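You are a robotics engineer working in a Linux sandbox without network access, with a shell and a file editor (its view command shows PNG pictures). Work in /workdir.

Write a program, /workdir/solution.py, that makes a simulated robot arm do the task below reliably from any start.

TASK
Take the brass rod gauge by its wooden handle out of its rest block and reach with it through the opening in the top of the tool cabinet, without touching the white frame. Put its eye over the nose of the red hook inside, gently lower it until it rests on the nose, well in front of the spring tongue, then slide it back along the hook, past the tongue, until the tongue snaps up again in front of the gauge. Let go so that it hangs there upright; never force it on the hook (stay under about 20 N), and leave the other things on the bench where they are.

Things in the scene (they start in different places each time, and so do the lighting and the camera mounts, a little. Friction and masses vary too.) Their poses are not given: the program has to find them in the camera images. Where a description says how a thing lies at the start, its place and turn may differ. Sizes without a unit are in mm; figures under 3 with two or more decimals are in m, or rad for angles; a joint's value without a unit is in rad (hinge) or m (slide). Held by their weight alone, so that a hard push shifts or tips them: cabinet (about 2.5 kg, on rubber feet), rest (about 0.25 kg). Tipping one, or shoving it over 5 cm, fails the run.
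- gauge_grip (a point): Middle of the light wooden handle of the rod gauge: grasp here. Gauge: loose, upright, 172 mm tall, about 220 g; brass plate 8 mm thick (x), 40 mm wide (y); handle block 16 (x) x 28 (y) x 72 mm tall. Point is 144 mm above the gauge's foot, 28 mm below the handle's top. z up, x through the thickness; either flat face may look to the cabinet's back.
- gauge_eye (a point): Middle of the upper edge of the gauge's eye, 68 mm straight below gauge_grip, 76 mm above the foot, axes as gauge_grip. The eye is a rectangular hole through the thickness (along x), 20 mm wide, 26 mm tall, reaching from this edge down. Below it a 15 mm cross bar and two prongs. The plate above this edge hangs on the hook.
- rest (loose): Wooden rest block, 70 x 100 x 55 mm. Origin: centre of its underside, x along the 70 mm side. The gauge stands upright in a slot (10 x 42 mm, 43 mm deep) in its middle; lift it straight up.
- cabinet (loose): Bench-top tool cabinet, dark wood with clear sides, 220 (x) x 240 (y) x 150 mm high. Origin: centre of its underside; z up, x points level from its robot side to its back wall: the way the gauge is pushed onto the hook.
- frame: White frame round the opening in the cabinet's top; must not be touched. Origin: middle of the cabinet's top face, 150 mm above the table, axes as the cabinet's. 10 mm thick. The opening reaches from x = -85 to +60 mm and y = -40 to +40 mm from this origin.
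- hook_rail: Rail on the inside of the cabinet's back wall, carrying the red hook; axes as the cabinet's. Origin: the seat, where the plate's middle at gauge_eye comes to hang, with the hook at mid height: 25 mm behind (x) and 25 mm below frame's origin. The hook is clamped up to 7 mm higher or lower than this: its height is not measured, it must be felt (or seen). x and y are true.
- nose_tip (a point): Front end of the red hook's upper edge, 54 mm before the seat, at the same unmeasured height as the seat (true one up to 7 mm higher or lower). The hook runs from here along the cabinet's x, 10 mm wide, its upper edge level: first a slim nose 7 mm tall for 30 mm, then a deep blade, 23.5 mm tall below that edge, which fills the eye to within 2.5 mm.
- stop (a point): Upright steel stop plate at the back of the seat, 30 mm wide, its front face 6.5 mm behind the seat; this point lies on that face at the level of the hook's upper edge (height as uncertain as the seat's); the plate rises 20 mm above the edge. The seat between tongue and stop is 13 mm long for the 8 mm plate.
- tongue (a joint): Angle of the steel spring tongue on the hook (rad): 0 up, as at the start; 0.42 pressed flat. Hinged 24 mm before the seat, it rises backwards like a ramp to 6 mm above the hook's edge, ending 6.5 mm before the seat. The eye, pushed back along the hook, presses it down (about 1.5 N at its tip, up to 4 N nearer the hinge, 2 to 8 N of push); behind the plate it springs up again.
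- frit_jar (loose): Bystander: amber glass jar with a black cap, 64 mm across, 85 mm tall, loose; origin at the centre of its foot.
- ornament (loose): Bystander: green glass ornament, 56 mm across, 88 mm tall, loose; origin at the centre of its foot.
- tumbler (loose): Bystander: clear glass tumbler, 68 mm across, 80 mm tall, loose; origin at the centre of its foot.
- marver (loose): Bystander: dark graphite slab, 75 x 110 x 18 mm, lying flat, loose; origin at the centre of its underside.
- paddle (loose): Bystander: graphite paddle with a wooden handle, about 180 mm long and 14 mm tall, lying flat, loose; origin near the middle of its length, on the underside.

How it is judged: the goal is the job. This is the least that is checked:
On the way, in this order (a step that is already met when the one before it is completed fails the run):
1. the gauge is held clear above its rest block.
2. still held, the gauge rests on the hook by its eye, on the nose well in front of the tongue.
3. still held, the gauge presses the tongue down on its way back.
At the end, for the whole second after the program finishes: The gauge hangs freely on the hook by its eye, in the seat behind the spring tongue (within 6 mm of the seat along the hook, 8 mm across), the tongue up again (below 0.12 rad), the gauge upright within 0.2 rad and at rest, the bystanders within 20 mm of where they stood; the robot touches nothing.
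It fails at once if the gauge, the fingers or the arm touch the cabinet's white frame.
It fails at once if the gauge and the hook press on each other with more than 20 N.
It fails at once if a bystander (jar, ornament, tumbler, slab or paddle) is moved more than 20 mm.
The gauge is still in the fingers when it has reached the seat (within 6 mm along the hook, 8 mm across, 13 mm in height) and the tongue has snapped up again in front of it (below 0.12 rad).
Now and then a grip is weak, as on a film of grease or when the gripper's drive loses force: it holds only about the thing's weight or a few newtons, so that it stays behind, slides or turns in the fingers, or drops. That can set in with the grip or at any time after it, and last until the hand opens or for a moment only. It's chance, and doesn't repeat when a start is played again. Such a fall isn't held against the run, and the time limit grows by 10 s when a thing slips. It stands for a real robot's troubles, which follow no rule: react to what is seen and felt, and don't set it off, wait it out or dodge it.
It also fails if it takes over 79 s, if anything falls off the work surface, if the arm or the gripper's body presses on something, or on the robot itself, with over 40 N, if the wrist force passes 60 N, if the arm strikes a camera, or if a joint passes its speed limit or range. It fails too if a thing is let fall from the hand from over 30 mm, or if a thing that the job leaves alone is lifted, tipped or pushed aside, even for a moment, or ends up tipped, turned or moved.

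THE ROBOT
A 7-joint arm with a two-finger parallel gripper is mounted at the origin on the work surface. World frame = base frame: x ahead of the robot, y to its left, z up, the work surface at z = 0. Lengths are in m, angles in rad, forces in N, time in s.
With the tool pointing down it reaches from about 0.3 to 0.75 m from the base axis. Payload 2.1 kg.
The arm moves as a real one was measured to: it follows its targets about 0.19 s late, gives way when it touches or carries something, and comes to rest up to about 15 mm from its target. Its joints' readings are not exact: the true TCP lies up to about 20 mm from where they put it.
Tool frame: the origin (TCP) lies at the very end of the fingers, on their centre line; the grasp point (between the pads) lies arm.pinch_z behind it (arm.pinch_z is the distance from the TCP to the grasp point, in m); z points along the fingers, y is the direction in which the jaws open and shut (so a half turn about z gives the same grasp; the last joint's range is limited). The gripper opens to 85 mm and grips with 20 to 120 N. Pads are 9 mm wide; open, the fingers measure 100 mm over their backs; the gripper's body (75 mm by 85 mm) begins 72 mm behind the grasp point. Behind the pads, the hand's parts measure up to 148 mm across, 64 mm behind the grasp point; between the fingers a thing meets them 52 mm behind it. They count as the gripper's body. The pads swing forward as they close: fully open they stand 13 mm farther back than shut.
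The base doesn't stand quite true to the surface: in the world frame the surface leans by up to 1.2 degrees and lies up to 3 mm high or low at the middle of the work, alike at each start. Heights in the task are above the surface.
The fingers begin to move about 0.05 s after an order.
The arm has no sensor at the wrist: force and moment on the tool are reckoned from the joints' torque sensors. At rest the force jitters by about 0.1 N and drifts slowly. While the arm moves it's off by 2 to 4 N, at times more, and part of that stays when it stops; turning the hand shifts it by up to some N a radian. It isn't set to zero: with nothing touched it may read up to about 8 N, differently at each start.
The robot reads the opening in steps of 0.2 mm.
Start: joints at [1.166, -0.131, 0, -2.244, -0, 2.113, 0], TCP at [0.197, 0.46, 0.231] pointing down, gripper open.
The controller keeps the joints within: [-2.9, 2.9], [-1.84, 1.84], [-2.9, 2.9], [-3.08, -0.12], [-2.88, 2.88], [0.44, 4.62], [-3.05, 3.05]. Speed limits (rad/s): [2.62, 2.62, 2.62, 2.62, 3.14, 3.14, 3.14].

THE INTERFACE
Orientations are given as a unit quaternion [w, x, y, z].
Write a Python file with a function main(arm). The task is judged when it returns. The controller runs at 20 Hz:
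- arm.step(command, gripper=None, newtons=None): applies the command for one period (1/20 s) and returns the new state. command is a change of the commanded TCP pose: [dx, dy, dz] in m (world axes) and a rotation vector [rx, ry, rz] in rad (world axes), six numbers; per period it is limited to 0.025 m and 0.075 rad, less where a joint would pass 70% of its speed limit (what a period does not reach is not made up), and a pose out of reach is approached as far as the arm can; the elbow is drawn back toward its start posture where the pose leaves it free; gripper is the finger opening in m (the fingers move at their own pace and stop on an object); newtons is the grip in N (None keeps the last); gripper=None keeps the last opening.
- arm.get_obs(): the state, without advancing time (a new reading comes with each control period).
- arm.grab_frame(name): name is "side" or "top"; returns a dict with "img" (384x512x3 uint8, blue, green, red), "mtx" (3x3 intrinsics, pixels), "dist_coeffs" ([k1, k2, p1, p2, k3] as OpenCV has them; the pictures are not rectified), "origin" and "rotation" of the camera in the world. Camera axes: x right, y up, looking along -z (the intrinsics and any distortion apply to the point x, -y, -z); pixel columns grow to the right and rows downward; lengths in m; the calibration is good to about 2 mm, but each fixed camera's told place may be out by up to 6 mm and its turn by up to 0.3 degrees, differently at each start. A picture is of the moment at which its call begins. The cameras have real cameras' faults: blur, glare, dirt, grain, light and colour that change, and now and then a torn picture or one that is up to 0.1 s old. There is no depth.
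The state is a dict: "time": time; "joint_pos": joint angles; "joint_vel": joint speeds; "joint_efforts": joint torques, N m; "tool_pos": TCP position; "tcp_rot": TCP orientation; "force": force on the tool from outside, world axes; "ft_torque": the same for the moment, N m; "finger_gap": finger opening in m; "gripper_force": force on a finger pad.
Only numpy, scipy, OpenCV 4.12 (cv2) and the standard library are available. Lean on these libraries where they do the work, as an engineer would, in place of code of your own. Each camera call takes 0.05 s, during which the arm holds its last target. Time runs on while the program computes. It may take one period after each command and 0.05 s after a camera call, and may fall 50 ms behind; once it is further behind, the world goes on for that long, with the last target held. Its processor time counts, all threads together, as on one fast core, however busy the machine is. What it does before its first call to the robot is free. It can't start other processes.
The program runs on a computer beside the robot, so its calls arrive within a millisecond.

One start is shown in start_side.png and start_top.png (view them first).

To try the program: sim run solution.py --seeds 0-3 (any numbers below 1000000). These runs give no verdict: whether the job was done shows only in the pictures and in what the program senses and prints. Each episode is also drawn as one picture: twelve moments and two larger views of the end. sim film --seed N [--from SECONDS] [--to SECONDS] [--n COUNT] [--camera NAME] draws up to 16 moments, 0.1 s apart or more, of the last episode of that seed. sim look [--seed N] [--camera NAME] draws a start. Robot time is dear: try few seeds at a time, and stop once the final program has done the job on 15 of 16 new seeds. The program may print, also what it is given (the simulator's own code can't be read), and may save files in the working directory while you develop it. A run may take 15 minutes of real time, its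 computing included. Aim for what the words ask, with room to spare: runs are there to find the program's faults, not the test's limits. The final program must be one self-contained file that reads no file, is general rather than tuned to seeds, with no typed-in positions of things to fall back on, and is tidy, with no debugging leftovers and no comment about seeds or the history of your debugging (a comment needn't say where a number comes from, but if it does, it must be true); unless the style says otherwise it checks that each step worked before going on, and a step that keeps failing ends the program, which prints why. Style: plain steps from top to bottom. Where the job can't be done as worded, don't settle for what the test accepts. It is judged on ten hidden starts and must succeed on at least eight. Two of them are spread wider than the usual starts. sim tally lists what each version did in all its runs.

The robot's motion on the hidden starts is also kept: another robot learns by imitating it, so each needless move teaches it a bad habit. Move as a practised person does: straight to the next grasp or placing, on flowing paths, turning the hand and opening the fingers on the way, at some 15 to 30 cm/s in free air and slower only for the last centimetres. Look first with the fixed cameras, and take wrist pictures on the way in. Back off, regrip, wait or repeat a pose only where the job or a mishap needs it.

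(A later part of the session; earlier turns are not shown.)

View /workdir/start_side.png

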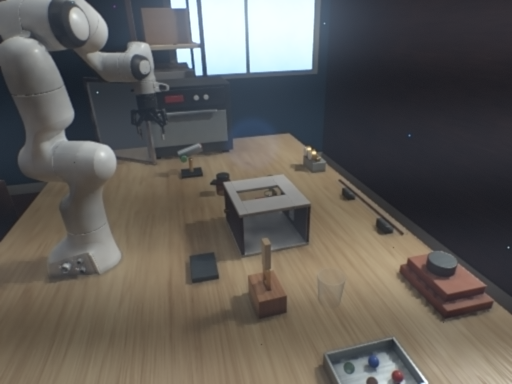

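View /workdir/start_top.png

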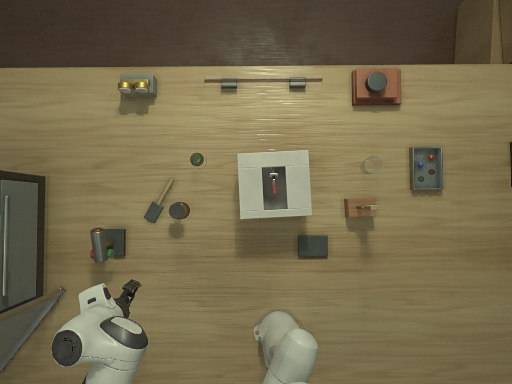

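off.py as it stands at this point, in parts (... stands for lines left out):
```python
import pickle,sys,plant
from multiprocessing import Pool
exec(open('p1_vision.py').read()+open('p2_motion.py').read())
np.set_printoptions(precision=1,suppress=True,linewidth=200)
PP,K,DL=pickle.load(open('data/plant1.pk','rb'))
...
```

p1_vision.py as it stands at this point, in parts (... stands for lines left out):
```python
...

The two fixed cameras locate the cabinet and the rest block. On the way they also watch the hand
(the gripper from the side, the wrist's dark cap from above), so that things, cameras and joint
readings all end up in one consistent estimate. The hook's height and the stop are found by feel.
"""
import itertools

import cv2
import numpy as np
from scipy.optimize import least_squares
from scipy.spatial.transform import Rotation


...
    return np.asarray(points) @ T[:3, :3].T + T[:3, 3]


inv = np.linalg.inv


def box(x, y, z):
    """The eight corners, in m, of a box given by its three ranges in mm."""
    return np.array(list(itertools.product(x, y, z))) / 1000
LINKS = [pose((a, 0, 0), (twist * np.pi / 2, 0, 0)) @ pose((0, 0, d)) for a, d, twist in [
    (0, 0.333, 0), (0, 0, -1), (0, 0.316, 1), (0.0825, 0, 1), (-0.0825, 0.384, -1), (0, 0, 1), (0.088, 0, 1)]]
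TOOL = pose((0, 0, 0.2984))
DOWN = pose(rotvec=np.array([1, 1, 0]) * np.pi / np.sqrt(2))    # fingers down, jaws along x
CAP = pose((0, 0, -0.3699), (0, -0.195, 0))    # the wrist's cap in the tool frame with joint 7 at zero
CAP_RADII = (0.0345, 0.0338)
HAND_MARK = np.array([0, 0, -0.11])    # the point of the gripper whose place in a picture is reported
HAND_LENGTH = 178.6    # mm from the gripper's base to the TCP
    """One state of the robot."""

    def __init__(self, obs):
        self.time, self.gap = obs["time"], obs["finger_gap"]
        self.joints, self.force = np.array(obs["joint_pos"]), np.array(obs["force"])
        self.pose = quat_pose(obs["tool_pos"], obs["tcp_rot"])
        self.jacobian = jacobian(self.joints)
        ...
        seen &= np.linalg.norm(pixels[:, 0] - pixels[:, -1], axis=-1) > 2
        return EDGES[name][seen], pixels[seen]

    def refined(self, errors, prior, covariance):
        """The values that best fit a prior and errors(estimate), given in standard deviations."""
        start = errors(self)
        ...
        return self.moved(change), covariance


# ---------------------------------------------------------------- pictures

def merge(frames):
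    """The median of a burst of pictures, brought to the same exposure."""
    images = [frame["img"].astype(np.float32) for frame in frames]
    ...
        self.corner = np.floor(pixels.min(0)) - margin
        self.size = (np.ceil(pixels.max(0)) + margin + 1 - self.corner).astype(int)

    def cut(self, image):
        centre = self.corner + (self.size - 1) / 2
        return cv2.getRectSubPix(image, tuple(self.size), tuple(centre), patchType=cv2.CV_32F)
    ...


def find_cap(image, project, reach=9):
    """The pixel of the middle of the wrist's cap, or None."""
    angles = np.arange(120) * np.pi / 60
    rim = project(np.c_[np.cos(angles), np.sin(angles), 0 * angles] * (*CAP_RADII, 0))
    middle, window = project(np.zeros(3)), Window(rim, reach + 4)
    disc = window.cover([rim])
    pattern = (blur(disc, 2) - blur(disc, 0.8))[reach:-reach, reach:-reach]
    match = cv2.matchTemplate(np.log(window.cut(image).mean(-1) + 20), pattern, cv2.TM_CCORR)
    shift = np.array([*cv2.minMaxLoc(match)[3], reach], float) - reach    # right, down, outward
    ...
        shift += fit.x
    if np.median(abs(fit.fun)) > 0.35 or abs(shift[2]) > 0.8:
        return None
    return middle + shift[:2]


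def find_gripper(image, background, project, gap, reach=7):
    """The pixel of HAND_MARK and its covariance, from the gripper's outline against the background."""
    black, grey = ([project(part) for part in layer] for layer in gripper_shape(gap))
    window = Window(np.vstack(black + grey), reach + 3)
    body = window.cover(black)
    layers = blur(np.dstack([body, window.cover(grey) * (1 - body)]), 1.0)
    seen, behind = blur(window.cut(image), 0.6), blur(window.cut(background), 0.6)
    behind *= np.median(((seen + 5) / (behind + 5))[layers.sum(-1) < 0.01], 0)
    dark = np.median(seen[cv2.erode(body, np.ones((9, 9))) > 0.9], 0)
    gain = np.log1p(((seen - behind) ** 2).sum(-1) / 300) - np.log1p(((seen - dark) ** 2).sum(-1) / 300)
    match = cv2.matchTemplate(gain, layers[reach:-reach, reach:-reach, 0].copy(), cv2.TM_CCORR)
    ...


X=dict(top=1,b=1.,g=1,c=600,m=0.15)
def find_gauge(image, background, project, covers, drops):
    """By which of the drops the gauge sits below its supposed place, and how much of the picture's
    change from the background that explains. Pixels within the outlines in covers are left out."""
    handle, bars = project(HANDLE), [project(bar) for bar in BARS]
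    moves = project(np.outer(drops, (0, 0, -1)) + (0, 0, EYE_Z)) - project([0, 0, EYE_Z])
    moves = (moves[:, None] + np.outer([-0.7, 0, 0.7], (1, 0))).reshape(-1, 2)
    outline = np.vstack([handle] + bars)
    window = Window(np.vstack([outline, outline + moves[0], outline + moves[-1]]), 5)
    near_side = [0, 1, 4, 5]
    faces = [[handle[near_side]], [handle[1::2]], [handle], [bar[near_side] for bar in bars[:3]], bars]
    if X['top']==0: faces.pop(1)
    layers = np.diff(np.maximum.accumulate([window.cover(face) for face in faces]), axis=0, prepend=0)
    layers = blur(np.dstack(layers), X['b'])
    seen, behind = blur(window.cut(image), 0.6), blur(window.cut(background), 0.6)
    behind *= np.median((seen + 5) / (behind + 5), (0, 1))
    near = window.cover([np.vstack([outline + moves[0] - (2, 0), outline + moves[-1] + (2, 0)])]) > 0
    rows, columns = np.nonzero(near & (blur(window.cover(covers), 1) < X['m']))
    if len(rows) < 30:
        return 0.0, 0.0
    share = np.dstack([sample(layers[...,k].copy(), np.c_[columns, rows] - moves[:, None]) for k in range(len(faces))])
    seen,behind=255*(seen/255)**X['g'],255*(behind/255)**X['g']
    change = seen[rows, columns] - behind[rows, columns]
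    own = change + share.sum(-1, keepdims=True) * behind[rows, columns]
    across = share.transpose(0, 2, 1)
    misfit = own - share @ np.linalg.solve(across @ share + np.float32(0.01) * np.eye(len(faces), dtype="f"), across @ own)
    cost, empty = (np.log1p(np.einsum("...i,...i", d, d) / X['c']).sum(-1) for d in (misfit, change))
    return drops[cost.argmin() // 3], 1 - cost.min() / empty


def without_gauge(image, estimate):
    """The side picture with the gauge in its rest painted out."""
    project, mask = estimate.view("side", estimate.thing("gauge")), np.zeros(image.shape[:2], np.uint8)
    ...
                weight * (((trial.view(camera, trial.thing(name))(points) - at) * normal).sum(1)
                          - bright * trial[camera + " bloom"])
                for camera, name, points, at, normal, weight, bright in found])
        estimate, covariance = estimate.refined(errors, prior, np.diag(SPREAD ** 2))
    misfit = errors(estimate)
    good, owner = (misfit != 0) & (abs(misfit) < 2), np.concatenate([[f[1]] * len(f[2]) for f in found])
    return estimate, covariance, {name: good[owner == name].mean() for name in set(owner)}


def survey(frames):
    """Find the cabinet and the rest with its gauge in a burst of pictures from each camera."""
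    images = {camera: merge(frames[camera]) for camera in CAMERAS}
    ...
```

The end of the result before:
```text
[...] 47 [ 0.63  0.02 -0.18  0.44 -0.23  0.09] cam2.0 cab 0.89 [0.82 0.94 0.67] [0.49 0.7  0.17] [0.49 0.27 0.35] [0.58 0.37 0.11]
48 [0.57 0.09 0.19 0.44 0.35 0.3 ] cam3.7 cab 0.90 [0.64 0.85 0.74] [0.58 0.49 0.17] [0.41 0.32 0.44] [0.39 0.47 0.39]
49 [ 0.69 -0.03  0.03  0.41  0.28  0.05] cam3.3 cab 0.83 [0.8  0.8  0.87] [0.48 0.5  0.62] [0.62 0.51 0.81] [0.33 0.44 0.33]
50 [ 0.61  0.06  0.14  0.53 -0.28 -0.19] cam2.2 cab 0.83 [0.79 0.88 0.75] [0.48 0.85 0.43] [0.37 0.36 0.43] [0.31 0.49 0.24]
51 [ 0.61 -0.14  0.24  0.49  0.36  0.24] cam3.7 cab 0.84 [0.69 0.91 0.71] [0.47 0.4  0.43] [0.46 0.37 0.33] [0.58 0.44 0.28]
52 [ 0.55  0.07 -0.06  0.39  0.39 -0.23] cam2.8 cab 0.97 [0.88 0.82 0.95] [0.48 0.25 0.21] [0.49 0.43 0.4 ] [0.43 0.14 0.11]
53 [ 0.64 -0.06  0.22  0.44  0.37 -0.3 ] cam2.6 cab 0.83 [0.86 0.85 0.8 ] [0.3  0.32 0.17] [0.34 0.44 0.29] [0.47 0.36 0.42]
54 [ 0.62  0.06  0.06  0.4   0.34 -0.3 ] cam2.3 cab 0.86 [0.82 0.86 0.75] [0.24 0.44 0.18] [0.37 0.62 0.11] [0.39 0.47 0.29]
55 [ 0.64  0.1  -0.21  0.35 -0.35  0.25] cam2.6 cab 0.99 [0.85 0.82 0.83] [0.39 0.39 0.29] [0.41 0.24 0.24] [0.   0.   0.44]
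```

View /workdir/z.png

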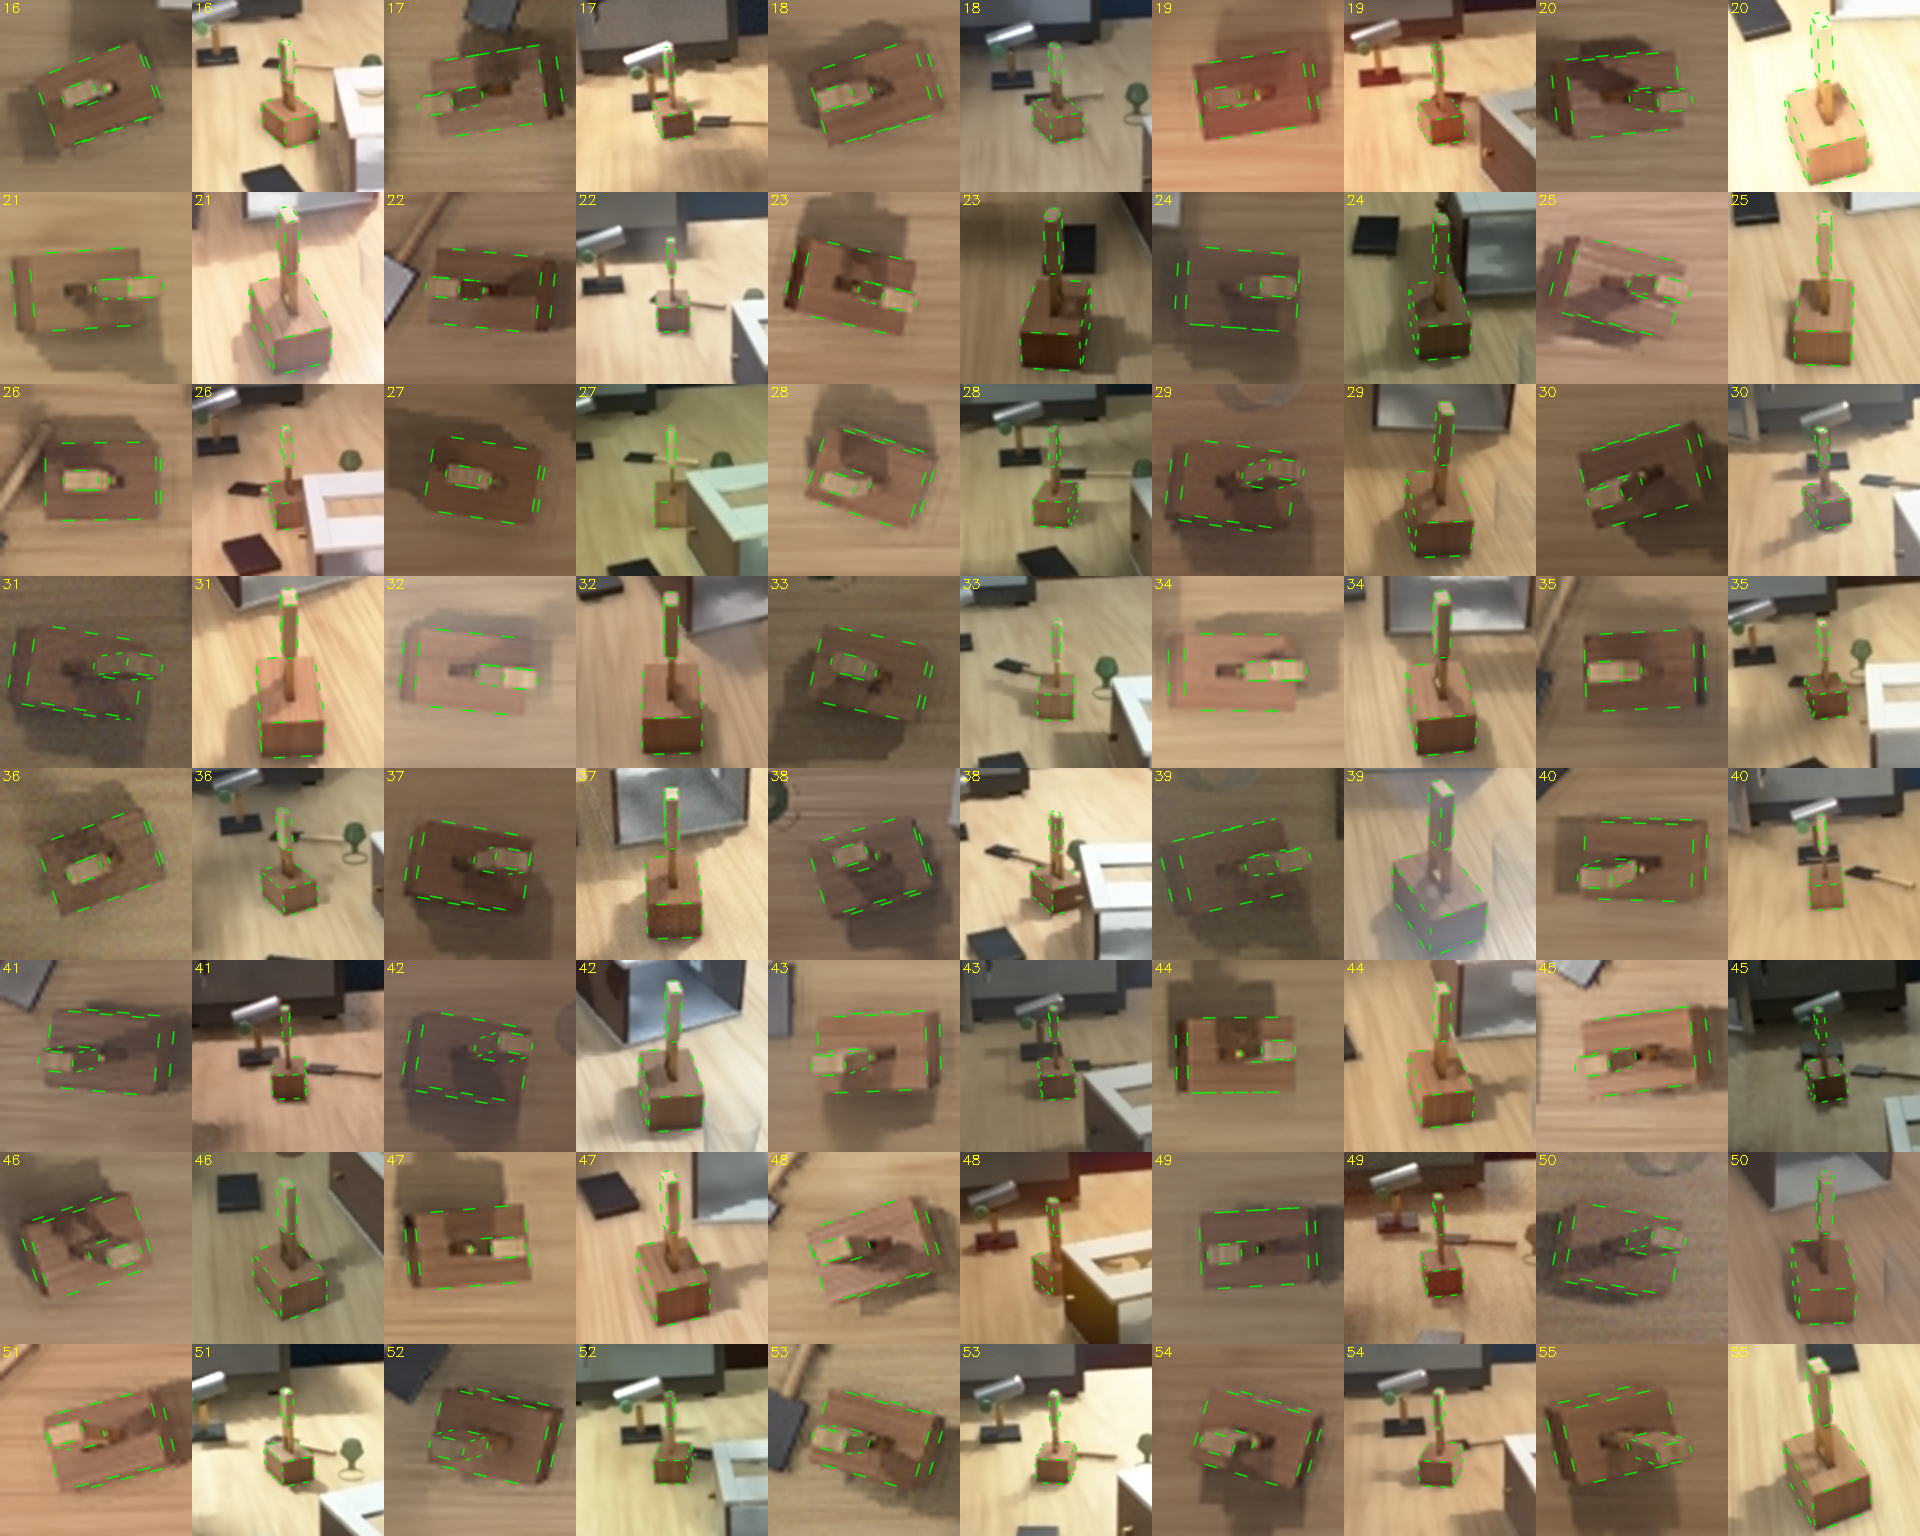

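```bash
cd /workdir; python3 - <<'E'
s=open('p1_vision.py').read()
def rep(a,b):
    global s
    assert s.count(a)==1,(a,s.count(a)); s=s.replace(a,b)
def between(a,b,new):
    global s
    i=s.index(a);j=s.index(b,i) if b else len(s); s=s[:i]+new+s[j:]

rep('''readings all end up in one consistent estimate. The hook's height and the stop are found by feel.
''','''readings all end up in one consistent estimate. The hook's height and the stop are found by feel.
The steps of the job are at the end of the file.
''')
rep("import numpy as np\n","import numpy as np\nfrom numpy.linalg import inv, norm\n")
rep("inv = np.linalg.inv\n\n\n","")
s=s.replace("np.linalg.norm(","norm(")
rep('''        self.time, self.gap = obs["time"], obs["finger_gap"]
''','''        self.gap, self.squeeze = obs["finger_gap"], obs["gripper_force"]
''')
rep('''DOWN = pose(rotvec=np.array([1, 1, 0]) * np.pi / np.sqrt(2))    # fingers down, jaws along x
''','''DOWN = pose(rotvec=np.array([1, 1, 0]) * np.pi / np.sqrt(2))    # fingers down, jaws along x
LAST_JOINT_RANGE = 2.9
''')
between("    def refined(","\n\n# ---------------------------------------------------------------- pictures",'''    def linearised(self, errors):
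        """errors(estimate), given in standard deviations, as rows that multiply (values, 1)."""
        start = errors(self)
        slope = np.array([errors(self.moved(d)) - start for d in np.eye(len(SPREAD)) * 1e-6]).T / 1e-6
        return np.c_[slope, start - slope @ self.values]


def best_values(rows, prior, covariance):
    """The values, and their covariance, that best fit a prior and the rows; outliers count little."""
    slope, misfit = rows[:, :-1], rows @ np.r_[prior, 1]
    known, weight = inv(covariance), np.ones(len(rows))
    for _ in range(8):
        covariance = inv(known + slope.T @ (slope * weight[:, None]))
        change = -covariance @ slope.T @ (weight * misfit)
        weight = 1 / (1 + ((misfit + slope @ change) / 1.5) ** 2)
    return prior + change, covariance
''')
rep("        estimate, covariance = estimate.refined(errors, prior, np.diag(SPREAD ** 2))\n",
"        values, covariance = best_values(estimate.linearised(errors), prior, np.diag(SPREAD ** 2))\n        estimate = Estimate(estimate.lenses, values)\n")
rep("{name: good[owner == name].mean() for name in set(owner)}","{name: good[owner == name].sum() / max(1, (owner == name).sum()) for name in EDGES}")
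between("X=dict(","def without_gauge",'''def find_gauge(image, background, project, covers, drops):
    """By which of the drops the gauge sits below its supposed place; None if it is not to be seen.
    Pixels within the outlines in covers are left out."""
    handle, bars, near_side = project(HANDLE), [project(bar) for bar in BARS], [0, 1, 4, 5]
    moves = project(np.outer(drops, (0, 0, -1)) + (0, 0, EYE_Z)) - project([0, 0, EYE_Z])
    moves = (moves[:, None] + np.outer([-0.7, 0, 0.7], (1, 0))).reshape(-1, 2)
    swept = np.vstack([outline + move for outline in [handle] + bars for move in (moves[0], moves[-1])])
    window = Window(swept, 5)
    faces = [[handle[near_side]], [handle], [bar[near_side] for bar in bars[:3]], bars]    # front to back
    layers = np.diff(np.maximum.accumulate([window.cover(face) for face in faces]), axis=0, prepend=np.float32(0))
    seen, behind = blur(window.cut(image), 0.6), blur(window.cut(background), 0.6)
    behind *= np.median((seen + 5) / (behind + 5), (0, 1))
    near = cv2.dilate(window.cover([swept]), np.ones((1, 5))) > 0
    rows, columns = np.nonzero(near & (blur(window.cover(covers), 1) < 0.15))
    if len(rows) < 30:
        return None
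    seen, behind = seen[rows, columns] ** 2 / 255, behind[rows, columns] ** 2 / 255    # about linear in light
    share = sample(blur(np.dstack(layers), 1.0), np.c_[columns, rows] - moves[:, None])
    own, across = seen - (1 - share.sum(-1, keepdims=True)) * behind, share.transpose(0, 2, 1)
    colours = np.linalg.solve(across @ share + np.eye(len(faces), dtype="f") / 100, across @ own)
    cost, empty = (np.log1p((d ** 2).sum(-1) / 600).sum(-1) for d in (own - share @ colours, seen - behind))
    return drops[cost.argmin() // 3] if cost.min() < 0.85 * empty else None


''')
rep('''    def cut(self''','''    def fits(self, image):
        return (self.corner >= 0).all() and (self.corner + self.size <= image.shape[1::-1]).all()

    def cut(self''')
rep('''    """The pixel of the middle of the wrist's cap, or None."""''','''    """The pixel of the middle of the wrist's cap and its covariance, or None."""''')
rep("    disc = window.cover([rim])\n","    if not window.fits(image):\n        return None\n    disc = window.cover([rim])\n")
rep("    return middle + shift[:2]\n","    return middle + shift[:2], 0.25 ** 2 * np.eye(2)\n")
rep("    body = window.cover(black)\n","    if not window.fits(image):\n        return None\n    body = window.cover(black)\n")
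rep('''"""The pixel of HAND_MARK and its covariance, from the gripper's outline against the background."""''','''"""The pixel of HAND_MARK and its covariance, or None, from the gripper's outline on the background."""''')
rep("np.ones((9, 9))) > 0.9], 0)","np.ones((7, 7))) > 0.9], 0)")
between("def survey(",None,'''def find_cabinet(estimate, images):
    """The estimate with the cabinet in it, or None."""
    plan, points = plan_view(np.log(images["top"][..., 0] + 20), estimate, CABINET[-1, 2])
    place, = best_places(plan, points, lambda x, y: within(x, y, CABINET) & ~within(x, y, OPENING),
                         0.15, np.radians(np.arange(-60, 61, 4)), 1)
    estimate, _, shares = fit_edges(estimate.placing("cabinet", place), images, {("cabinet",): (2, 8)}, (3, 2, 1.5))
    return estimate if shares["cabinet"] > 0.55 else None


def find_rest(estimate, images):
    """The estimate with the rest and its gauge added, and its covariance; or None."""
    red = {camera: redness(images[camera]) for camera in CAMERAS}
    plan, points = plan_view(red["top"], estimate, 0.8 * REST[-1, 2])
    local, bench = apply(inv(estimate.thing("cabinet")), points), np.median(plan)
    plan = np.where(within(local[..., 0], local[..., 1], 1.2 * CABINET), bench, np.maximum(plan, bench - 0.05))
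    best, best_score = None, 1.9    # a score is the sum of three shares
    for guess in best_places(plan, points, lambda x, y: within(x, y, 1.07 * REST),
                             0.075, np.radians(np.arange(-90, 90, 15)), 8):
        likeness, place = match_rest(estimate, red, guess)
        *fit, shares = fit_edges(estimate.placing("rest", place), images,
                                 {("cabinet",): (0, 0), ("rest", "gauge"): (1, 2)}, (2, 1.5, 1.5))
        score = likeness + shares["rest"] + shares["gauge"]
        if score > best_score:
            best, best_score = fit, score
        if best_score > 2.25:
            break
    return best
''')

m=open('p2_motion.py').read()
m=m[:m.index('class Robot')].replace("np.linalg.norm(","norm(").replace('''GRIP_FORCE = 70
OPEN = 0.05
''','''OPEN = 0.05
GRIP_FORCE, FULL_FORCE = 70, 120
WEAK_FORCE = 45    # a pad force below this means that the grip has weakened
EMPTY_GAP, PRIED_GAP = 0.008, 0.0175    # on the handle the opening lies between these
COLLISION = 14    # N
''')
s+=m+'''class Robot:
    """Steers the gauge's eye, or the place it will have below the fingers, in the frame of a thing."""

    def __init__(self, arm, estimate, covariance, background):
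        self.arm, self.estimate, self.background = arm, estimate, background
        self.prior, self.sightings = (estimate.values, covariance), []
        self.now = Reading(arm.get_obs())
        self.command, self.wanted = self.now.pose, [self.now.pose] * 8
        self.idle_force, self.forces = self.now.force, [self.now.force] * 3
        self.trim, self.drag = np.zeros(6), np.zeros(7)
        self.newtons = GRIP_FORCE
        self.down = DOWN    # which way round the hand is on the gauge
        self.grasp = None    # the reading at which the fingers closed on the gauge in its rest
        self.slip = 0.0    # how far the gauge has since slid down in the fingers
        self.seen_slip = None    # further slip, as last seen above the opening
        self.frame = "gauge"
        self.target = self.place()

    # what is known

    def hold(self):
        """Pose of the gauge's eye in the tool frame. The jaws centre it along x and square it."""
        y, z, roll = 0, EYE_Z - GRIP_Z + self.arm.pinch_z, 0
        if self.grasp is not None:
            eye = self.estimate.thing("gauge") @ pose((0, 0, EYE_Z))
            _, y, z, roll, _, _ = as_place(self.down @ inv(self.estimate.hand(self.grasp)) @ eye)
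        return inv(self.down) @ pose((0, y, z - self.slip), (roll, 0, 0))

    def place(self):
        """Where the eye is now, in the frame being worked in."""
        return as_place(inv(self.estimate.thing(self.frame)) @ self.estimate.hand(self.now) @ self.hold())

    def force(self):
        """The force on the tool, smoothed, in the frame being worked in."""
        return (np.mean(self.forces, 0) - self.idle_force) @ self.estimate.thing(self.frame)[:3, :3]

    def work_at(self, frame):
        self.frame = frame
        self.target = self.place()

    # single periods

    def send(self, change, gripper=None):
        """Change the commanded pose. A grip that is felt to weaken is tightened."""
        change = change / max(1, norm(change[:3]) / 0.024, norm(change[3:]) / 0.07)
        self.command = shifted(self.command, change)
        before, self.now = self.now, Reading(self.arm.step(change, gripper, self.newtons))
        self.forces = self.forces[1:] + [self.now.force]
        if gripper is not None:
            self.newtons = GRIP_FORCE
        elif self.now.squeeze < min(before.squeeze, WEAK_FORCE):
            self.newtons = FULL_FORCE

    def step(self, target=None, gripper=None, free=(1, 1, 1)):
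        """One period toward a target. Along the free axes the arm's tracking error is corrected;
        along the others the arm is left to give way like a spring."""
        self.target = self.target if target is None else target
        frame, hold = self.estimate.thing(self.frame), self.hold()
        misreading = inv(self.estimate.hand(self.now)) @ self.now.pose
        wanted = frame @ pose(self.target[:3], self.target[3:]) @ inv(hold) @ misreading
        turns = np.linalg.pinv(self.now.jacobian) @ difference(wanted, self.wanted[-1])
        self.drag += (np.sign(turns) - self.drag) * (1 - np.exp(-abs(turns) / 0.01))
        self.wanted = self.wanted[1:] + [wanted]

        error = np.mean([difference(T, self.now.pose) for T in self.wanted[:5]], 0)    # allows for the arm's lag
        swing = np.cross(error[3:], self.now.pose[:3, :3] @ hold[:3, 3])
        error[:3] = frame[:3, :3] @ (free * ((error[:3] + swing) @ frame[:3, :3])) - swing
        error /= 1 + (norm(self.now.velocity) / 0.2) ** 2
        self.trim = np.clip(self.trim + 2.5 * PERIOD * error, -TRIM_LIMIT, TRIM_LIMIT)
        lead = self.trim + 0.7 * error + self.now.jacobian @ (STICTION * self.drag)
        self.send(difference(shifted(wanted, lead), self.command), gripper)

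    def retarget(self, target):
        """Aim at another place without a jump in the command."""
        shift = at(*self.estimate.thing(self.frame)[:3, :3] @ (target - self.target)[:3])
        self.target, self.trim, self.wanted = target, self.trim - shift, [shifted(T, shift) for T in self.wanted]

    def look(self, camera):
        """Take a picture of the hand and refine the estimate with it. Returns picture and reading."""
        reading, image = self.now, self.arm.grab_frame(camera)["img"]
        self.now, self.wanted = Reading(self.arm.get_obs()), self.wanted[1:] + self.wanted[-1:]
        self.sight(camera, image, reading)
        return image, reading

    def sight(self, camera, image, reading):
        part = pose(rotvec=(0, 0, -reading.joints[6])) @ CAP if camera == "top" else np.eye(4)
        project = self.estimate.view(camera, self.estimate.hand(reading) @ part)
        if camera == "top":
            mark, found = np.zeros(3), find_cap(image, project)
        else:
            mark, found = HAND_MARK, find_gripper(image, self.background, project, reading.gap)
        if found is None:
            return
        pixel, noise = found
        smear = project(mark + 0.04 * reading.velocity @ (reading.pose @ part)[:3, :3]) - project(mark)
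        scale = inv(np.linalg.cholesky(noise + np.outer(smear, smear)))
        self.sightings.append(self.estimate.linearised(
            lambda trial: scale @ (trial.view(camera, trial.hand(reading) @ part)(mark) - pixel)))
        self.estimate = Estimate(self.estimate.lenses, best_values(np.vstack(self.sightings), *self.prior)[0])

    def look_at_gauge(self, drops, eye=None):
        """How far below a pose of its eye (by default, the held one) the side camera sees the gauge."""
        image, reading = self.look("side")
        hand, cabinet = self.estimate.hand(reading), self.estimate.thing("cabinet")
        gauge = (hand @ self.hold() if eye is None else eye) @ pose((0, 0, -EYE_Z))
        at_hand, at_cabinet, at_gauge = (self.estimate.view("side", T) for T in (hand, cabinet, gauge))
        covers = [at_hand(part) for layer in gripper_shape(reading.gap) for part in layer]
        return find_gauge(image, self.background, at_gauge, covers + [at_cabinet(b) for b in CABINET_FRONT], drops)

    # whole moves

    def follow(self, waypoints, gripper=None, glance=None, stop_if=None):
        """Follow a flowing path; False if stop_if() cut it short. In every fourth period at most,
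        glance() may take a picture in place of a step; it says whether it did."""
        path, since = flowing_path(self.target, waypoints), 0
        for i, place in enumerate(path, 1):
            since += 1
            if glance and since > 3 and i < len(path) and glance():
                since = 0
            else:
                self.step(place, gripper)
            if norm(self.force()) > COLLISION:
                self.relax()
                raise Failed("the hand ran into something")
            if stop_if and stop_if():
                return False
        return True

    def settle(self, tolerance):
        """Let the eye come to its target."""
        for _ in range(50):
            if (abs(self.place() - self.target)[:3] < tolerance).all():
                return
            self.step()
        raise Failed("the arm does not get to its target")

    def relax(self, lift=0.002):
        """Take the load off the arm's spring, leaving the hand where it is."""
        self.trim = at(0, 0, lift)
        change = difference(shifted(self.now.pose, self.trim), self.command)
        for share in (0.2, 0.3, 0.3, 0.2, 0, 0):
            self.send(share * change)
        self.target, self.wanted, self.drag = self.place(), [self.now.pose] * 8, np.zeros(7)

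    def open(self, width):
        for _ in range(12):
            self.send(np.zeros(6), width)
            if self.now.gap > width - 0.008:
                return
        raise Failed("the fingers do not open")

    def close(self):
        """Close the fingers; says whether they have the handle."""
        for _ in range(20):
            gap = self.now.gap
            self.step(gripper=0.0)
            if gap < 0.02 and gap - self.now.gap < 0.0005:
                break
        return EMPTY_GAP < self.now.gap < PRIED_GAP


# ---------------------------------------------------------------- the steps of the job

IN_REST = at(0, 0, EYE_Z)    # places of the eye; these two are in the frame of the standing gauge
OVER_REST = at(0, 0, EYE_Z + 0.115)
OVER_OPENING = at(NOSE_TIP_X - 0.019, 0, EYE_Z + 0.2)    # these in the cabinet's
BEFORE_NOSE = at(NOSE_TIP_X - 0.019, 0, HOOK_Z + 0.0105)
ON_NOSE_X = NOSE_TIP_X + 0.011
SLIPS = np.arange(-0.009, 0.045, 0.0015)


def survey(arm):
    """Find the cabinet and the gauge in its rest."""
    frames = {camera: [] for camera in CAMERAS}
    for _ in range(3):
        for camera in CAMERAS * 4:
            frames[camera].append(arm.grab_frame(camera))
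        images = {camera: merge(frames[camera]) for camera in CAMERAS}
        lenses = {camera: (quat_pose(frame["origin"], frame["rotation"]) @ pose(rotvec=(np.pi, 0, 0)),
                           np.array(frame["mtx"]), frame["dist_coeffs"]) for camera, (frame, *_) in frames.items()}
        cabinet = find_cabinet(Estimate(lenses, EXPECTED), images)
        both = cabinet and find_rest(cabinet, images)
        if both:
            robot = Robot(arm, *both, without_gauge(images["side"], both[0]))
            robot.sight("top", images["top"], robot.now)
            return robot
    raise Failed("cannot see " + ("the gauge in its rest" if cabinet else "the cabinet"))


def reach_for_gauge(robot):
    """Swing over to the gauge, keeping well out from the base, and come down round its handle."""
    gauge = robot.estimate.thing("gauge")
    if abs(np.arctan2(gauge[1, 3], gauge[0, 3]) - rotvec(gauge)[2] - np.pi / 2) > LAST_JOINT_RANGE:
        robot.down = DOWN @ pose(rotvec=(0, 0, np.pi))
        robot.work_at("gauge")
    middle = (robot.target + OVER_REST) / 2
    point = apply(gauge, middle[:3])
    point[:2] *= max(1, 0.42 / norm(point[:2]))
    middle[:3] = apply(inv(gauge), point)
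    cameras = itertools.cycle(CAMERAS)
    robot.follow([(middle, 0.6 * norm((OVER_REST - middle)[:3]), 0.28), (OVER_REST, 0.045, 0.28),
                  (IN_REST + at(0, 0, 0.02), 0, 0.11), (IN_REST, 0, 0.05)], OPEN,
                 glance=lambda: norm(robot.target[:2]) < 0.003 and robot.look(next(cameras)))


def grip_gauge(robot):
    robot.settle((0.0015, 0.003, 0.003))
    if not robot.close():
        raise Failed("the gauge's handle is not between the fingers")
    robot.grasp = robot.now


def carry_into_cabinet(robot):
    """Lift the gauge and lower it through the opening in one move. False if it stays in its rest."""
    robot.work_at("cabinet")
    robot.trim[2] += SAG
    start, cameras = robot.target, itertools.cycle(CAMERAS)
    top = np.r_[start[:2], OVER_OPENING[2], start[3:]]
    robot.seen_slip = None

    def glance():
        if norm((robot.target - OVER_OPENING)[:2]) < 0.003:
            if robot.seen_slip is not None:
                return robot.look(next(cameras))
            robot.seen_slip = robot.look_at_gauge(SLIPS) or 0.0
            return True
        return norm((robot.target - start)[:2]) < 0.01 and robot.target[2] > 0.17 and robot.look(next(cameras))

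    def slipping():
        weak, in_slot = robot.newtons == FULL_FORCE, robot.place()[2] < start[2] + 0.015
        if robot.seen_slip is None:
            return robot.now.gap < EMPTY_GAP or (weak and in_slot)
        high = robot.target[2] > OVER_OPENING[2] - 0.055
        return robot.now.gap < EMPTY_GAP or (high and (weak or robot.seen_slip > 0.004))

    descent = [(BEFORE_NOSE + at(0, 0, 0.02), 0, 0.13), (BEFORE_NOSE, 0, 0.05)]
    if robot.follow([(start + at(0, 0, 0.04), 0, 0.1), (top, 0.06, 0.25), (OVER_OPENING, 0.04, 0.25)] + descent,
                    glance=glance, stop_if=slipping):
        return True
    if robot.seen_slip is None and norm((robot.place() - start)[:2]) < 0.03:
        return False
    measure_slip(robot)
    return robot.follow(descent, glance=glance)


def check_held(robot):
    if robot.now.gap < EMPTY_GAP:
        raise Failed("the gauge has dropped out of the fingers")


def measure_slip(robot):
    """Hold the gauge still above the opening and see how far it has slid down in the fingers."""
    check_held(robot)
    robot.follow([(OVER_OPENING - at(0, 0, 0.01), 0, 0.15)])
    robot.settle(0.004)
    slip = np.median([robot.look_at_gauge(SLIPS) or 0.0 for _ in range(3)])
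    print(f"The grip weakened on the way; the gauge has slid down {max(slip, 0) * 1000:.0f} mm.")
    if slip > 0.002:
        robot.slip, robot.target = slip, robot.target - at(0, 0, slip)
    check_held(robot)


def return_to_handle(robot):
    """After a failed lift: back down to the handle, with the fingers opened for a fresh grip."""
    print("The grip did not hold; gripping again.")
    empty = robot.now.gap < EMPTY_GAP
    robot.grasp = None
    robot.trim[2] -= SAG
    robot.work_at("gauge")
    if empty:
        robot.open(0.035)
        robot.follow([(at(0, 0, robot.target[2]), 0.003, 0.05), (IN_REST, 0, 0.08)], OPEN)
    else:
        robot.follow([(IN_REST, 0, 0.06)])
        robot.settle((0.004, 0.004, 0.003))
        robot.open(0.035)


def pass_over_nose(robot):
    """Move the eye forward over the nose; False if the plate meets the nose's tip."""
    zero = robot.force()
    for tick in range(1, 45):
        robot.step(robot.target + at(min(tick / 2, 1) * 0.035 * PERIOD, 0, 0), free=(0, 1, 1))
        check_held(robot)
        if robot.place()[0] > ON_NOSE_X - 0.005:
            robot.retarget(np.r_[ON_NOSE_X, robot.target[1:]])
            return True
        if (robot.force() - zero)[0] < -4.5 or robot.target[0] > robot.place()[0] + 0.024:
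            break
    return False


def centre_by_feel(robot):
    """Touch the nose with each side of the eye, and stop half way between."""
    sides = []
    for direction in (1, -1):
        ys = [robot.place()[1]]
        while len(ys) < 50 and (direction * (robot.target[1] - ys[-1]) < 0.008 or abs(ys[-1] - ys[-4]) > 0.0004):
            robot.step(robot.target + at(0, direction * 0.02 * PERIOD, 0), free=(1, 0, 1))
            ys.append(robot.place()[1])
        sides.append(ys[-1])
    if not 0.007 < sides[0] - sides[1] < 0.018:
        robot.relax(SAG)
        raise Failed("cannot feel the nose inside the eye")
    robot.relax(SAG)
    robot.follow([(at(ON_NOSE_X, np.mean(sides), robot.target[2]), 0, 0.03)])
    robot.settle((0.004, 0.001, 0.004))


def thread_eye(robot):
    """Put the eye over the nose; if it bumps, try a little higher, lower and to the sides."""
    for y, z in ((0, 0), (0, 0.008), (0, -0.006), (0, 0.018), (0.006, 0), (-0.006, 0)):
        if y or z:
            print("The plate met the nose's tip; trying beside that place.")
            robot.relax(SAG)
            robot.follow([(np.r_[BEFORE_NOSE[0] + 0.008, robot.target[1:]], 0.003, 0.04),
                          (BEFORE_NOSE + at(0.006, y, z), 0, 0.04)])
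        robot.settle((0.004, 0.0015, 0.003))
        if pass_over_nose(robot):
            if y:
                centre_by_feel(robot)
            return
    robot.relax(SAG)
    raise Failed("cannot get the eye over the nose")


def lower_onto_hook(robot):
    """Lower the gauge until the hook bears it, and leave it pressed on lightly."""
    zero, start = robot.force(), robot.place()[2]
    while robot.place()[2] > start - 0.026 and robot.target[2] > start - 0.04:
        height = robot.place()[2]
        robot.step(robot.target - at(0, 0, 0.02 * PERIOD), free=(1, 1, 0))
        check_held(robot)
        load = (robot.force() - zero)[2]
        if load > 4.5 or (load > 2.2 and height - robot.place()[2] < 0.0002 and robot.target[2] < height - 0.004):
            for _ in range(4):
                robot.step(free=(1, 1, 0))
            return
    raise Failed("cannot feel the hook under the eye")


def regrip_on_hook(robot):
    """Let the hook carry the gauge for a moment and take a fresh grip at the handle's middle."""
    print("Taking a fresh grip on the hook.")
    y = robot.target[1]
    robot.relax()
    robot.open(0.03)
    height = np.clip(robot.target[2], HOOK_Z - 0.007, HOOK_Z + 0.007)
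    robot.slip = 0.0
    robot.work_at("cabinet")
    robot.follow([(at(robot.target[0], y, height), 0, 0.06)])
    robot.settle(0.003)
    if not robot.close():
        raise Failed("lost the gauge on the hook")
    for _ in range(5):
        robot.step(robot.target - at(0, 0, 0.001), free=(1, 1, 0))


def push_to_stop(robot):
    """Slide the gauge back along the hook. Says how that ended: "seated", "weak" or "stuck"."""
    zero, xs = robot.force(), [robot.place()[0]] * 5
    while xs[-1] < SEAT_X + 0.012:
        robot.step(robot.target + at(0.028 * PERIOD, 0, 0), free=(0, 1, 0))
        check_held(robot)
        xs.append(robot.place()[0])
        if robot.now.gap > PRIED_GAP or robot.now.squeeze < 12:
            return "weak"
        if xs[-1] > SEAT_X and xs[-1] - xs[-5] < 0.0006 and len(xs) > 15:
            return "seated"
        if (robot.force() - zero)[0] < -10 or robot.target[0] > xs[-1] + 0.03:
            return "seated" if xs[-1] > SEAT_X - 0.002 else "stuck"
    robot.relax()
    raise Failed("cannot feel the stop behind the seat")


def slide_to_seat(robot):
    """Push the gauge over the tongue up to the stop, where the tongue snaps up in front of it."""
    outcome = "weak" if robot.slip > 0.015 else None
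    for _ in range(4):
        if outcome == "weak":
            regrip_on_hook(robot)
        elif outcome == "stuck":
            print("The gauge stuck on the hook; setting it down again.")
            y = robot.target[1]
            robot.relax(SAG)
            robot.follow([(at(max(robot.target[0] - 0.008, ON_NOSE_X), y, robot.target[2]), 0, 0.03)])
            lower_onto_hook(robot)
        outcome = push_to_stop(robot)
        if outcome == "seated":
            return
    robot.relax()
    raise Failed("the gauge does not go past the tongue")


def let_go(robot):
    """Open the fingers, draw the hand up, and see that the gauge still hangs there."""
    robot.relax()
    eye = robot.estimate.thing("cabinet") @ pose(robot.place()[:3])
    robot.open(OPEN)
    robot.follow([(robot.target + at(0, 0, 0.08), 0, 0.15)])
    for _ in range(3):
        drop = robot.look_at_gauge(np.arange(-0.03, 0.031, 0.003), eye)
        if drop is not None and abs(drop) < 0.02:
            return
    raise Failed("let go of the gauge in the seat, but cannot see it hanging upright")


def main(arm):
    try:
        robot = survey(arm)
        reach_for_gauge(robot)
        for _ in range(4):
            grip_gauge(robot)
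            if carry_into_cabinet(robot):
                break
            return_to_handle(robot)
        else:
            raise Failed("the gauge keeps slipping out of the fingers")
        thread_eye(robot)
        lower_onto_hook(robot)
        slide_to_seat(robot)
        let_go(robot)
        print("The gauge hangs in the seat.")
    except Failed as why:
        print(f"Stopped: {why}.")
'''
open('solution.py','w').write(s)
E
cat > p3_dev.py <<'E'

_main=main
import pickle,time,traceback
class Rec:
    def __init__(s,arm): s.a=arm;s.pinch_z=arm.pinch_z;s.log=[];s.shots=[];s.robot=None
    def get_obs(s): return s.a.get_obs()
    def step(s,c,g=None,n=None):
        o=s.a.step(c,g,n); r=s.robot
        s.log.append((np.array(c),g,o,r.frame,r.target.copy(),r.place(),r.estimate.values)); return o
    def grab_frame(s,n):
        o=s.a.get_obs(); f=s.a.grab_frame(n); r=s.robot
        s.shots.append((n,o,f,None if r is None else (r.estimate.values,r.hold(),r.grasp is not None))); return f
def _wrap(name):
    f=globals()[name]
    def g(r,*a):
        out=f(r,*a)
        if name=='survey': r.robot=out;return out
        print('  %-18s %5.2f'%(name,r.arm.get_obs()['time']),(r.place()[:3]*1000).round(1),r.force().round(1),'g%.1f/%.0f'%(r.now.gap*1000,r.now.squeeze),out if out is not None else '',r.seen_slip if name[:5]=='carry' else '');return out
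    globals()[name]=g
for _n in 'survey grip_gauge carry_into_cabinet return_to_handle pass_over_nose centre_by_feel lower_onto_hook regrip_on_hook push_to_stop'.split(): _wrap(_n)
def main(arm):
    np.set_printoptions(precision=4,suppress=True,linewidth=200)
    r=Rec(arm)
    try: _main(r)
    finally:
        name='data/q_%d.pkl'%(time.time_ns()//1000%10**11)
        pickle.dump((r.log,r.shots),open(name,'wb')); print('saved',name)
E
cat > ends.py <<'E'
from u import *
import sys,glob,os
L=[]
for s in sys.argv[1:]:
    f=max(glob.glob(f'pics/film_*_{s}.png'),key=os.path.getmtime)
    im=cv2.resize(cv2.imread(f)[830:1060,780:1060],None,fx=1.7,fy=1.7,interpolation=cv2.INTER_CUBIC);cv2.putText(im,s,(4,22),0,.8,(0,255,255),2);L.append(im)
cv2.imwrite('z.png',grid(L,4))
E
echo 'cat solution.py p3_dev.py > dev.py' > mk.sh; sh mk.sh; sim run dev.py --seeds 8-15 | grep -vE "drawn|printed"; python3 ends.py 8 9 10 11 12 13 14 15
```

View /workdir/z.png

```text
seed 8: ran (17.67 s, 0.27 s of it while the program computed)
  peaks (forces smoothed over 0.04 s; joint_speed as a share of its limit): {'wrist_N': 5.4, 'joint_speed': 0.36}
      grip_gauge          6.17 [ 1.5  0.  76. ] [ 1.2 -0.   4.4] g14.4/69  
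      carry_into_cabinet 10.97 [-49.8  -1.2 140.4] [ 3.8 -1.2 -1.6] g14.4/68 True -0.003000000000000001
      pass_over_nose     12.12 [-22.3  -0.3 134.4] [ 1.9 -1.5 -2.4] g14.4/68 True 
      lower_onto_hook    12.77 [-14.9  -0.3 130.7] [ 2.5 -1.1  2.5] g14.4/68  
      push_to_stop       14.87 [ 28.8  -0.1 131. ] [ 0.5 -0.6  0.8] g14.4/69 seated 
    The gauge hangs in the seat.
    saved data/q_23133835506.pkl
seed 9: ran (14.66 s, 0.31 s of it while the program computed)
  peaks (forces smoothed over 0.04 s; joint_speed as a share of its limit): {'wrist_N': 5.86, 'joint_speed': 0.26}
      grip_gauge          3.86 [ 0.8 -0.  76. ] [0.9 0.  0.6] g14.4/68  
      carry_into_cabinet  7.71 [-50.1  -1.3 142.5] [ 0.1  1.2 -2.5] g14.4/68 True -0.0015000000000000013
      pass_over_nose      8.96 [-20.7   0.  134.4] [-0.2  1.8 -3.6] g14.4/68 True 
      lower_onto_hook     9.71 [-15.    0.  129.2] [0.  1.3 0.3] g14.4/68  
      push_to_stop       11.86 [ 30.2  -0.  129.3] [-5.   0.5  1.5] g14.4/69 seated 
    The gauge hangs in the seat.
    saved data/q_23130490193.pkl
seed 10: ran (17.21 s, 0.31 s of it while the program computed)
  peaks (forces smoothed over 0.04 s; joint_speed as a share of its limit): {'wrist_N': 5.65, 'joint_speed': 0.28}
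      grip_gauge          6.11 [ 1.6  0.  76. ] [-2.   0.   3.7] g14.4/69  
      carry_into_cabinet 10.01 [-50.1  -1.4 142. ] [-2.1 -0.6 -1. ] g14.4/68 True -1.734723475976807e-18
      pass_over_nose     11.21 [-22.8  -0.1 134.4] [-2.3 -0.6 -1.2] g14.4/68 True 
      lower_onto_hook    12.16 [-16.8   0.1 126. ] [-1.1 -0.6  2.1] g14.4/69  
      push_to_stop       14.31 [ 29.4  -0.3 126.2] [-4.6 -0.1  3. ] g14.4/69 seated 
    The gauge hangs in the seat.
    saved data/q_23135085383.pkl
seed 11: ran (18.25 s, 0.25 s of it while the program computed)
  peaks (forces smoothed over 0.04 s; joint_speed as a share of its limit): {'wrist_N': 6.05, 'joint_speed': 0.33}
      grip_gauge          6.00 [ 1.3 -0.  76. ] [ 1.  -1.7  5.5] g14.4/69  
      carry_into_cabinet 10.95 [-47.9  -1.1 141.9] [ 1.4 -1.4 -1.5] g14.4/68 True -0.0045000000000000005
      pass_over_nose     12.10 [-21.9   1.2 134.4] [ 0.8 -0.5 -0.8] g14.4/68 True 
      lower_onto_hook    13.40 [-16.   -0.1 121.1] [-0.2  0.1  2.6] g14.4/69  
      push_to_stop       15.45 [ 29.8   0.1 121.2] [-3.7 -0.2  5.7] g14.4/69 seated 
    The gauge hangs in the seat.
    saved data/q_23133844632.pkl
seed 12: ran (15.04 s, 0.29 s of it while the program computed)
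  peaks (forces smoothed over 0.04 s; joint_speed as a share of its limit): {'wrist_N': 6.02, 'joint_speed': 0.3}
      grip_gauge          4.19 [ 0.4 -0.  76. ] [-1.7  0.6  1.8] g14.4/69  
      carry_into_cabinet  7.84 [-48.8  -0.  141.5] [-1.5 -1.2 -1. ] g14.4/68 True -0.0015000000000000013
      pass_over_nose      9.04 [-22.5   2.4 134.4] [-2.8  0.5 -0.7] g14.4/68 True 
      lower_onto_hook    10.09 [-17.2   0.5 124.1] [-2.1 -1.   4.8] g14.4/69  
      push_to_stop       12.24 [ 28.5   0.4 124.3] [-5.6 -0.3  3.5] g14.4/69 seated 
    The gauge hangs in the seat.
    saved data/q_23160339542.pkl
seed 13: ran (17.22 s, 0.33 s of it while the program computed)
  peaks (forces smoothed over 0.04 s; joint_speed as a share of its limit): {'wrist_N': 6.13, 'joint_speed': 0.31}
      grip_gauge          5.88 [ 1.9  0.  76. ] [ 0.3 -0.6  5.3] g14.4/69  
      carry_into_cabinet  9.72 [-50.1  -1.6 141.8] [ 1.9 -0.4 -1.5] g14.4/68 True -1.734723475976807e-18
      pass_over_nose     10.93 [-22.5   0.4 134.3] [ 1.8  0.4 -2.3] g14.4/68 True 
      lower_onto_hook    12.32 [-16.    0.8 120.2] [ 0.4 -0.   2.8] g14.4/69  
      push_to_stop       14.43 [ 29.3   0.  120.3] [-2.6 -0.1  4. ] g14.4/69 seated 
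    The gauge hangs in the seat.
    saved data/q_23166081645.pkl
seed 14: ran (14.85 s, 0.35 s of it while the program computed)
  peaks (forces smoothed over 0.04 s; joint_speed as a share of its limit): {'wrist_N': 5.1, 'joint_speed': 0.24}
      grip_gauge          4.25 [ 0.6 -0.  76. ] [-0.6  1.   3. ] g14.4/69  
      carry_into_cabinet  7.95 [-50.4  -1.4 142.6] [-0.4  0.  -3.1] g14.4/68 True -0.0015000000000000013
      pass_over_nose      9.15 [-22.5  -0.1 134.1] [-0.2  0.8 -3.2] g14.4/68 True 
      lower_onto_hook     9.95 [-16.   -0.5 127.9] [-0.9  0.2  1.5] g14.4/68  
      push_to_stop       12.05 [ 29.    0.4 128.1] [-3.9  0.3 -0.3] g14.4/69 seated 
    The gauge hangs in the seat.
    saved data/q_23163037421.pkl
seed 15: ran (16.57 s, 0.27 s of it while the program computed)
  peaks (forces smoothed over 0.04 s; joint_speed as a share of its limit): {'wrist_N': 5.53, 'joint_speed': 0.27}
      grip_gauge          5.67 [ 0.4 -0.  76. ] [-1.7  0.4  5.5] g14.4/69  
      carry_into_cabinet  9.97 [-49.1  -0.2 141.8] [-2.5 -0.  -0.6] g14.4/68 True -1.734723475976807e-18
      pass_over_nose     11.17 [-22.1   0.2 134.7] [-3.2 -0.5 -0.4] g13.3/117 True 
      lower_onto_hook    11.72 [-14.6   1.3 133. ] [-2.2 -1.9  2.7] g13.3/117  
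      push_to_stop       13.72 [ 28.5   0.2 133.1] [-5.7 -0.   4. ] g13.3/118 seated 
    The gauge hangs in the seat.
    saved data/q_23167275963.pkl
8 run
```

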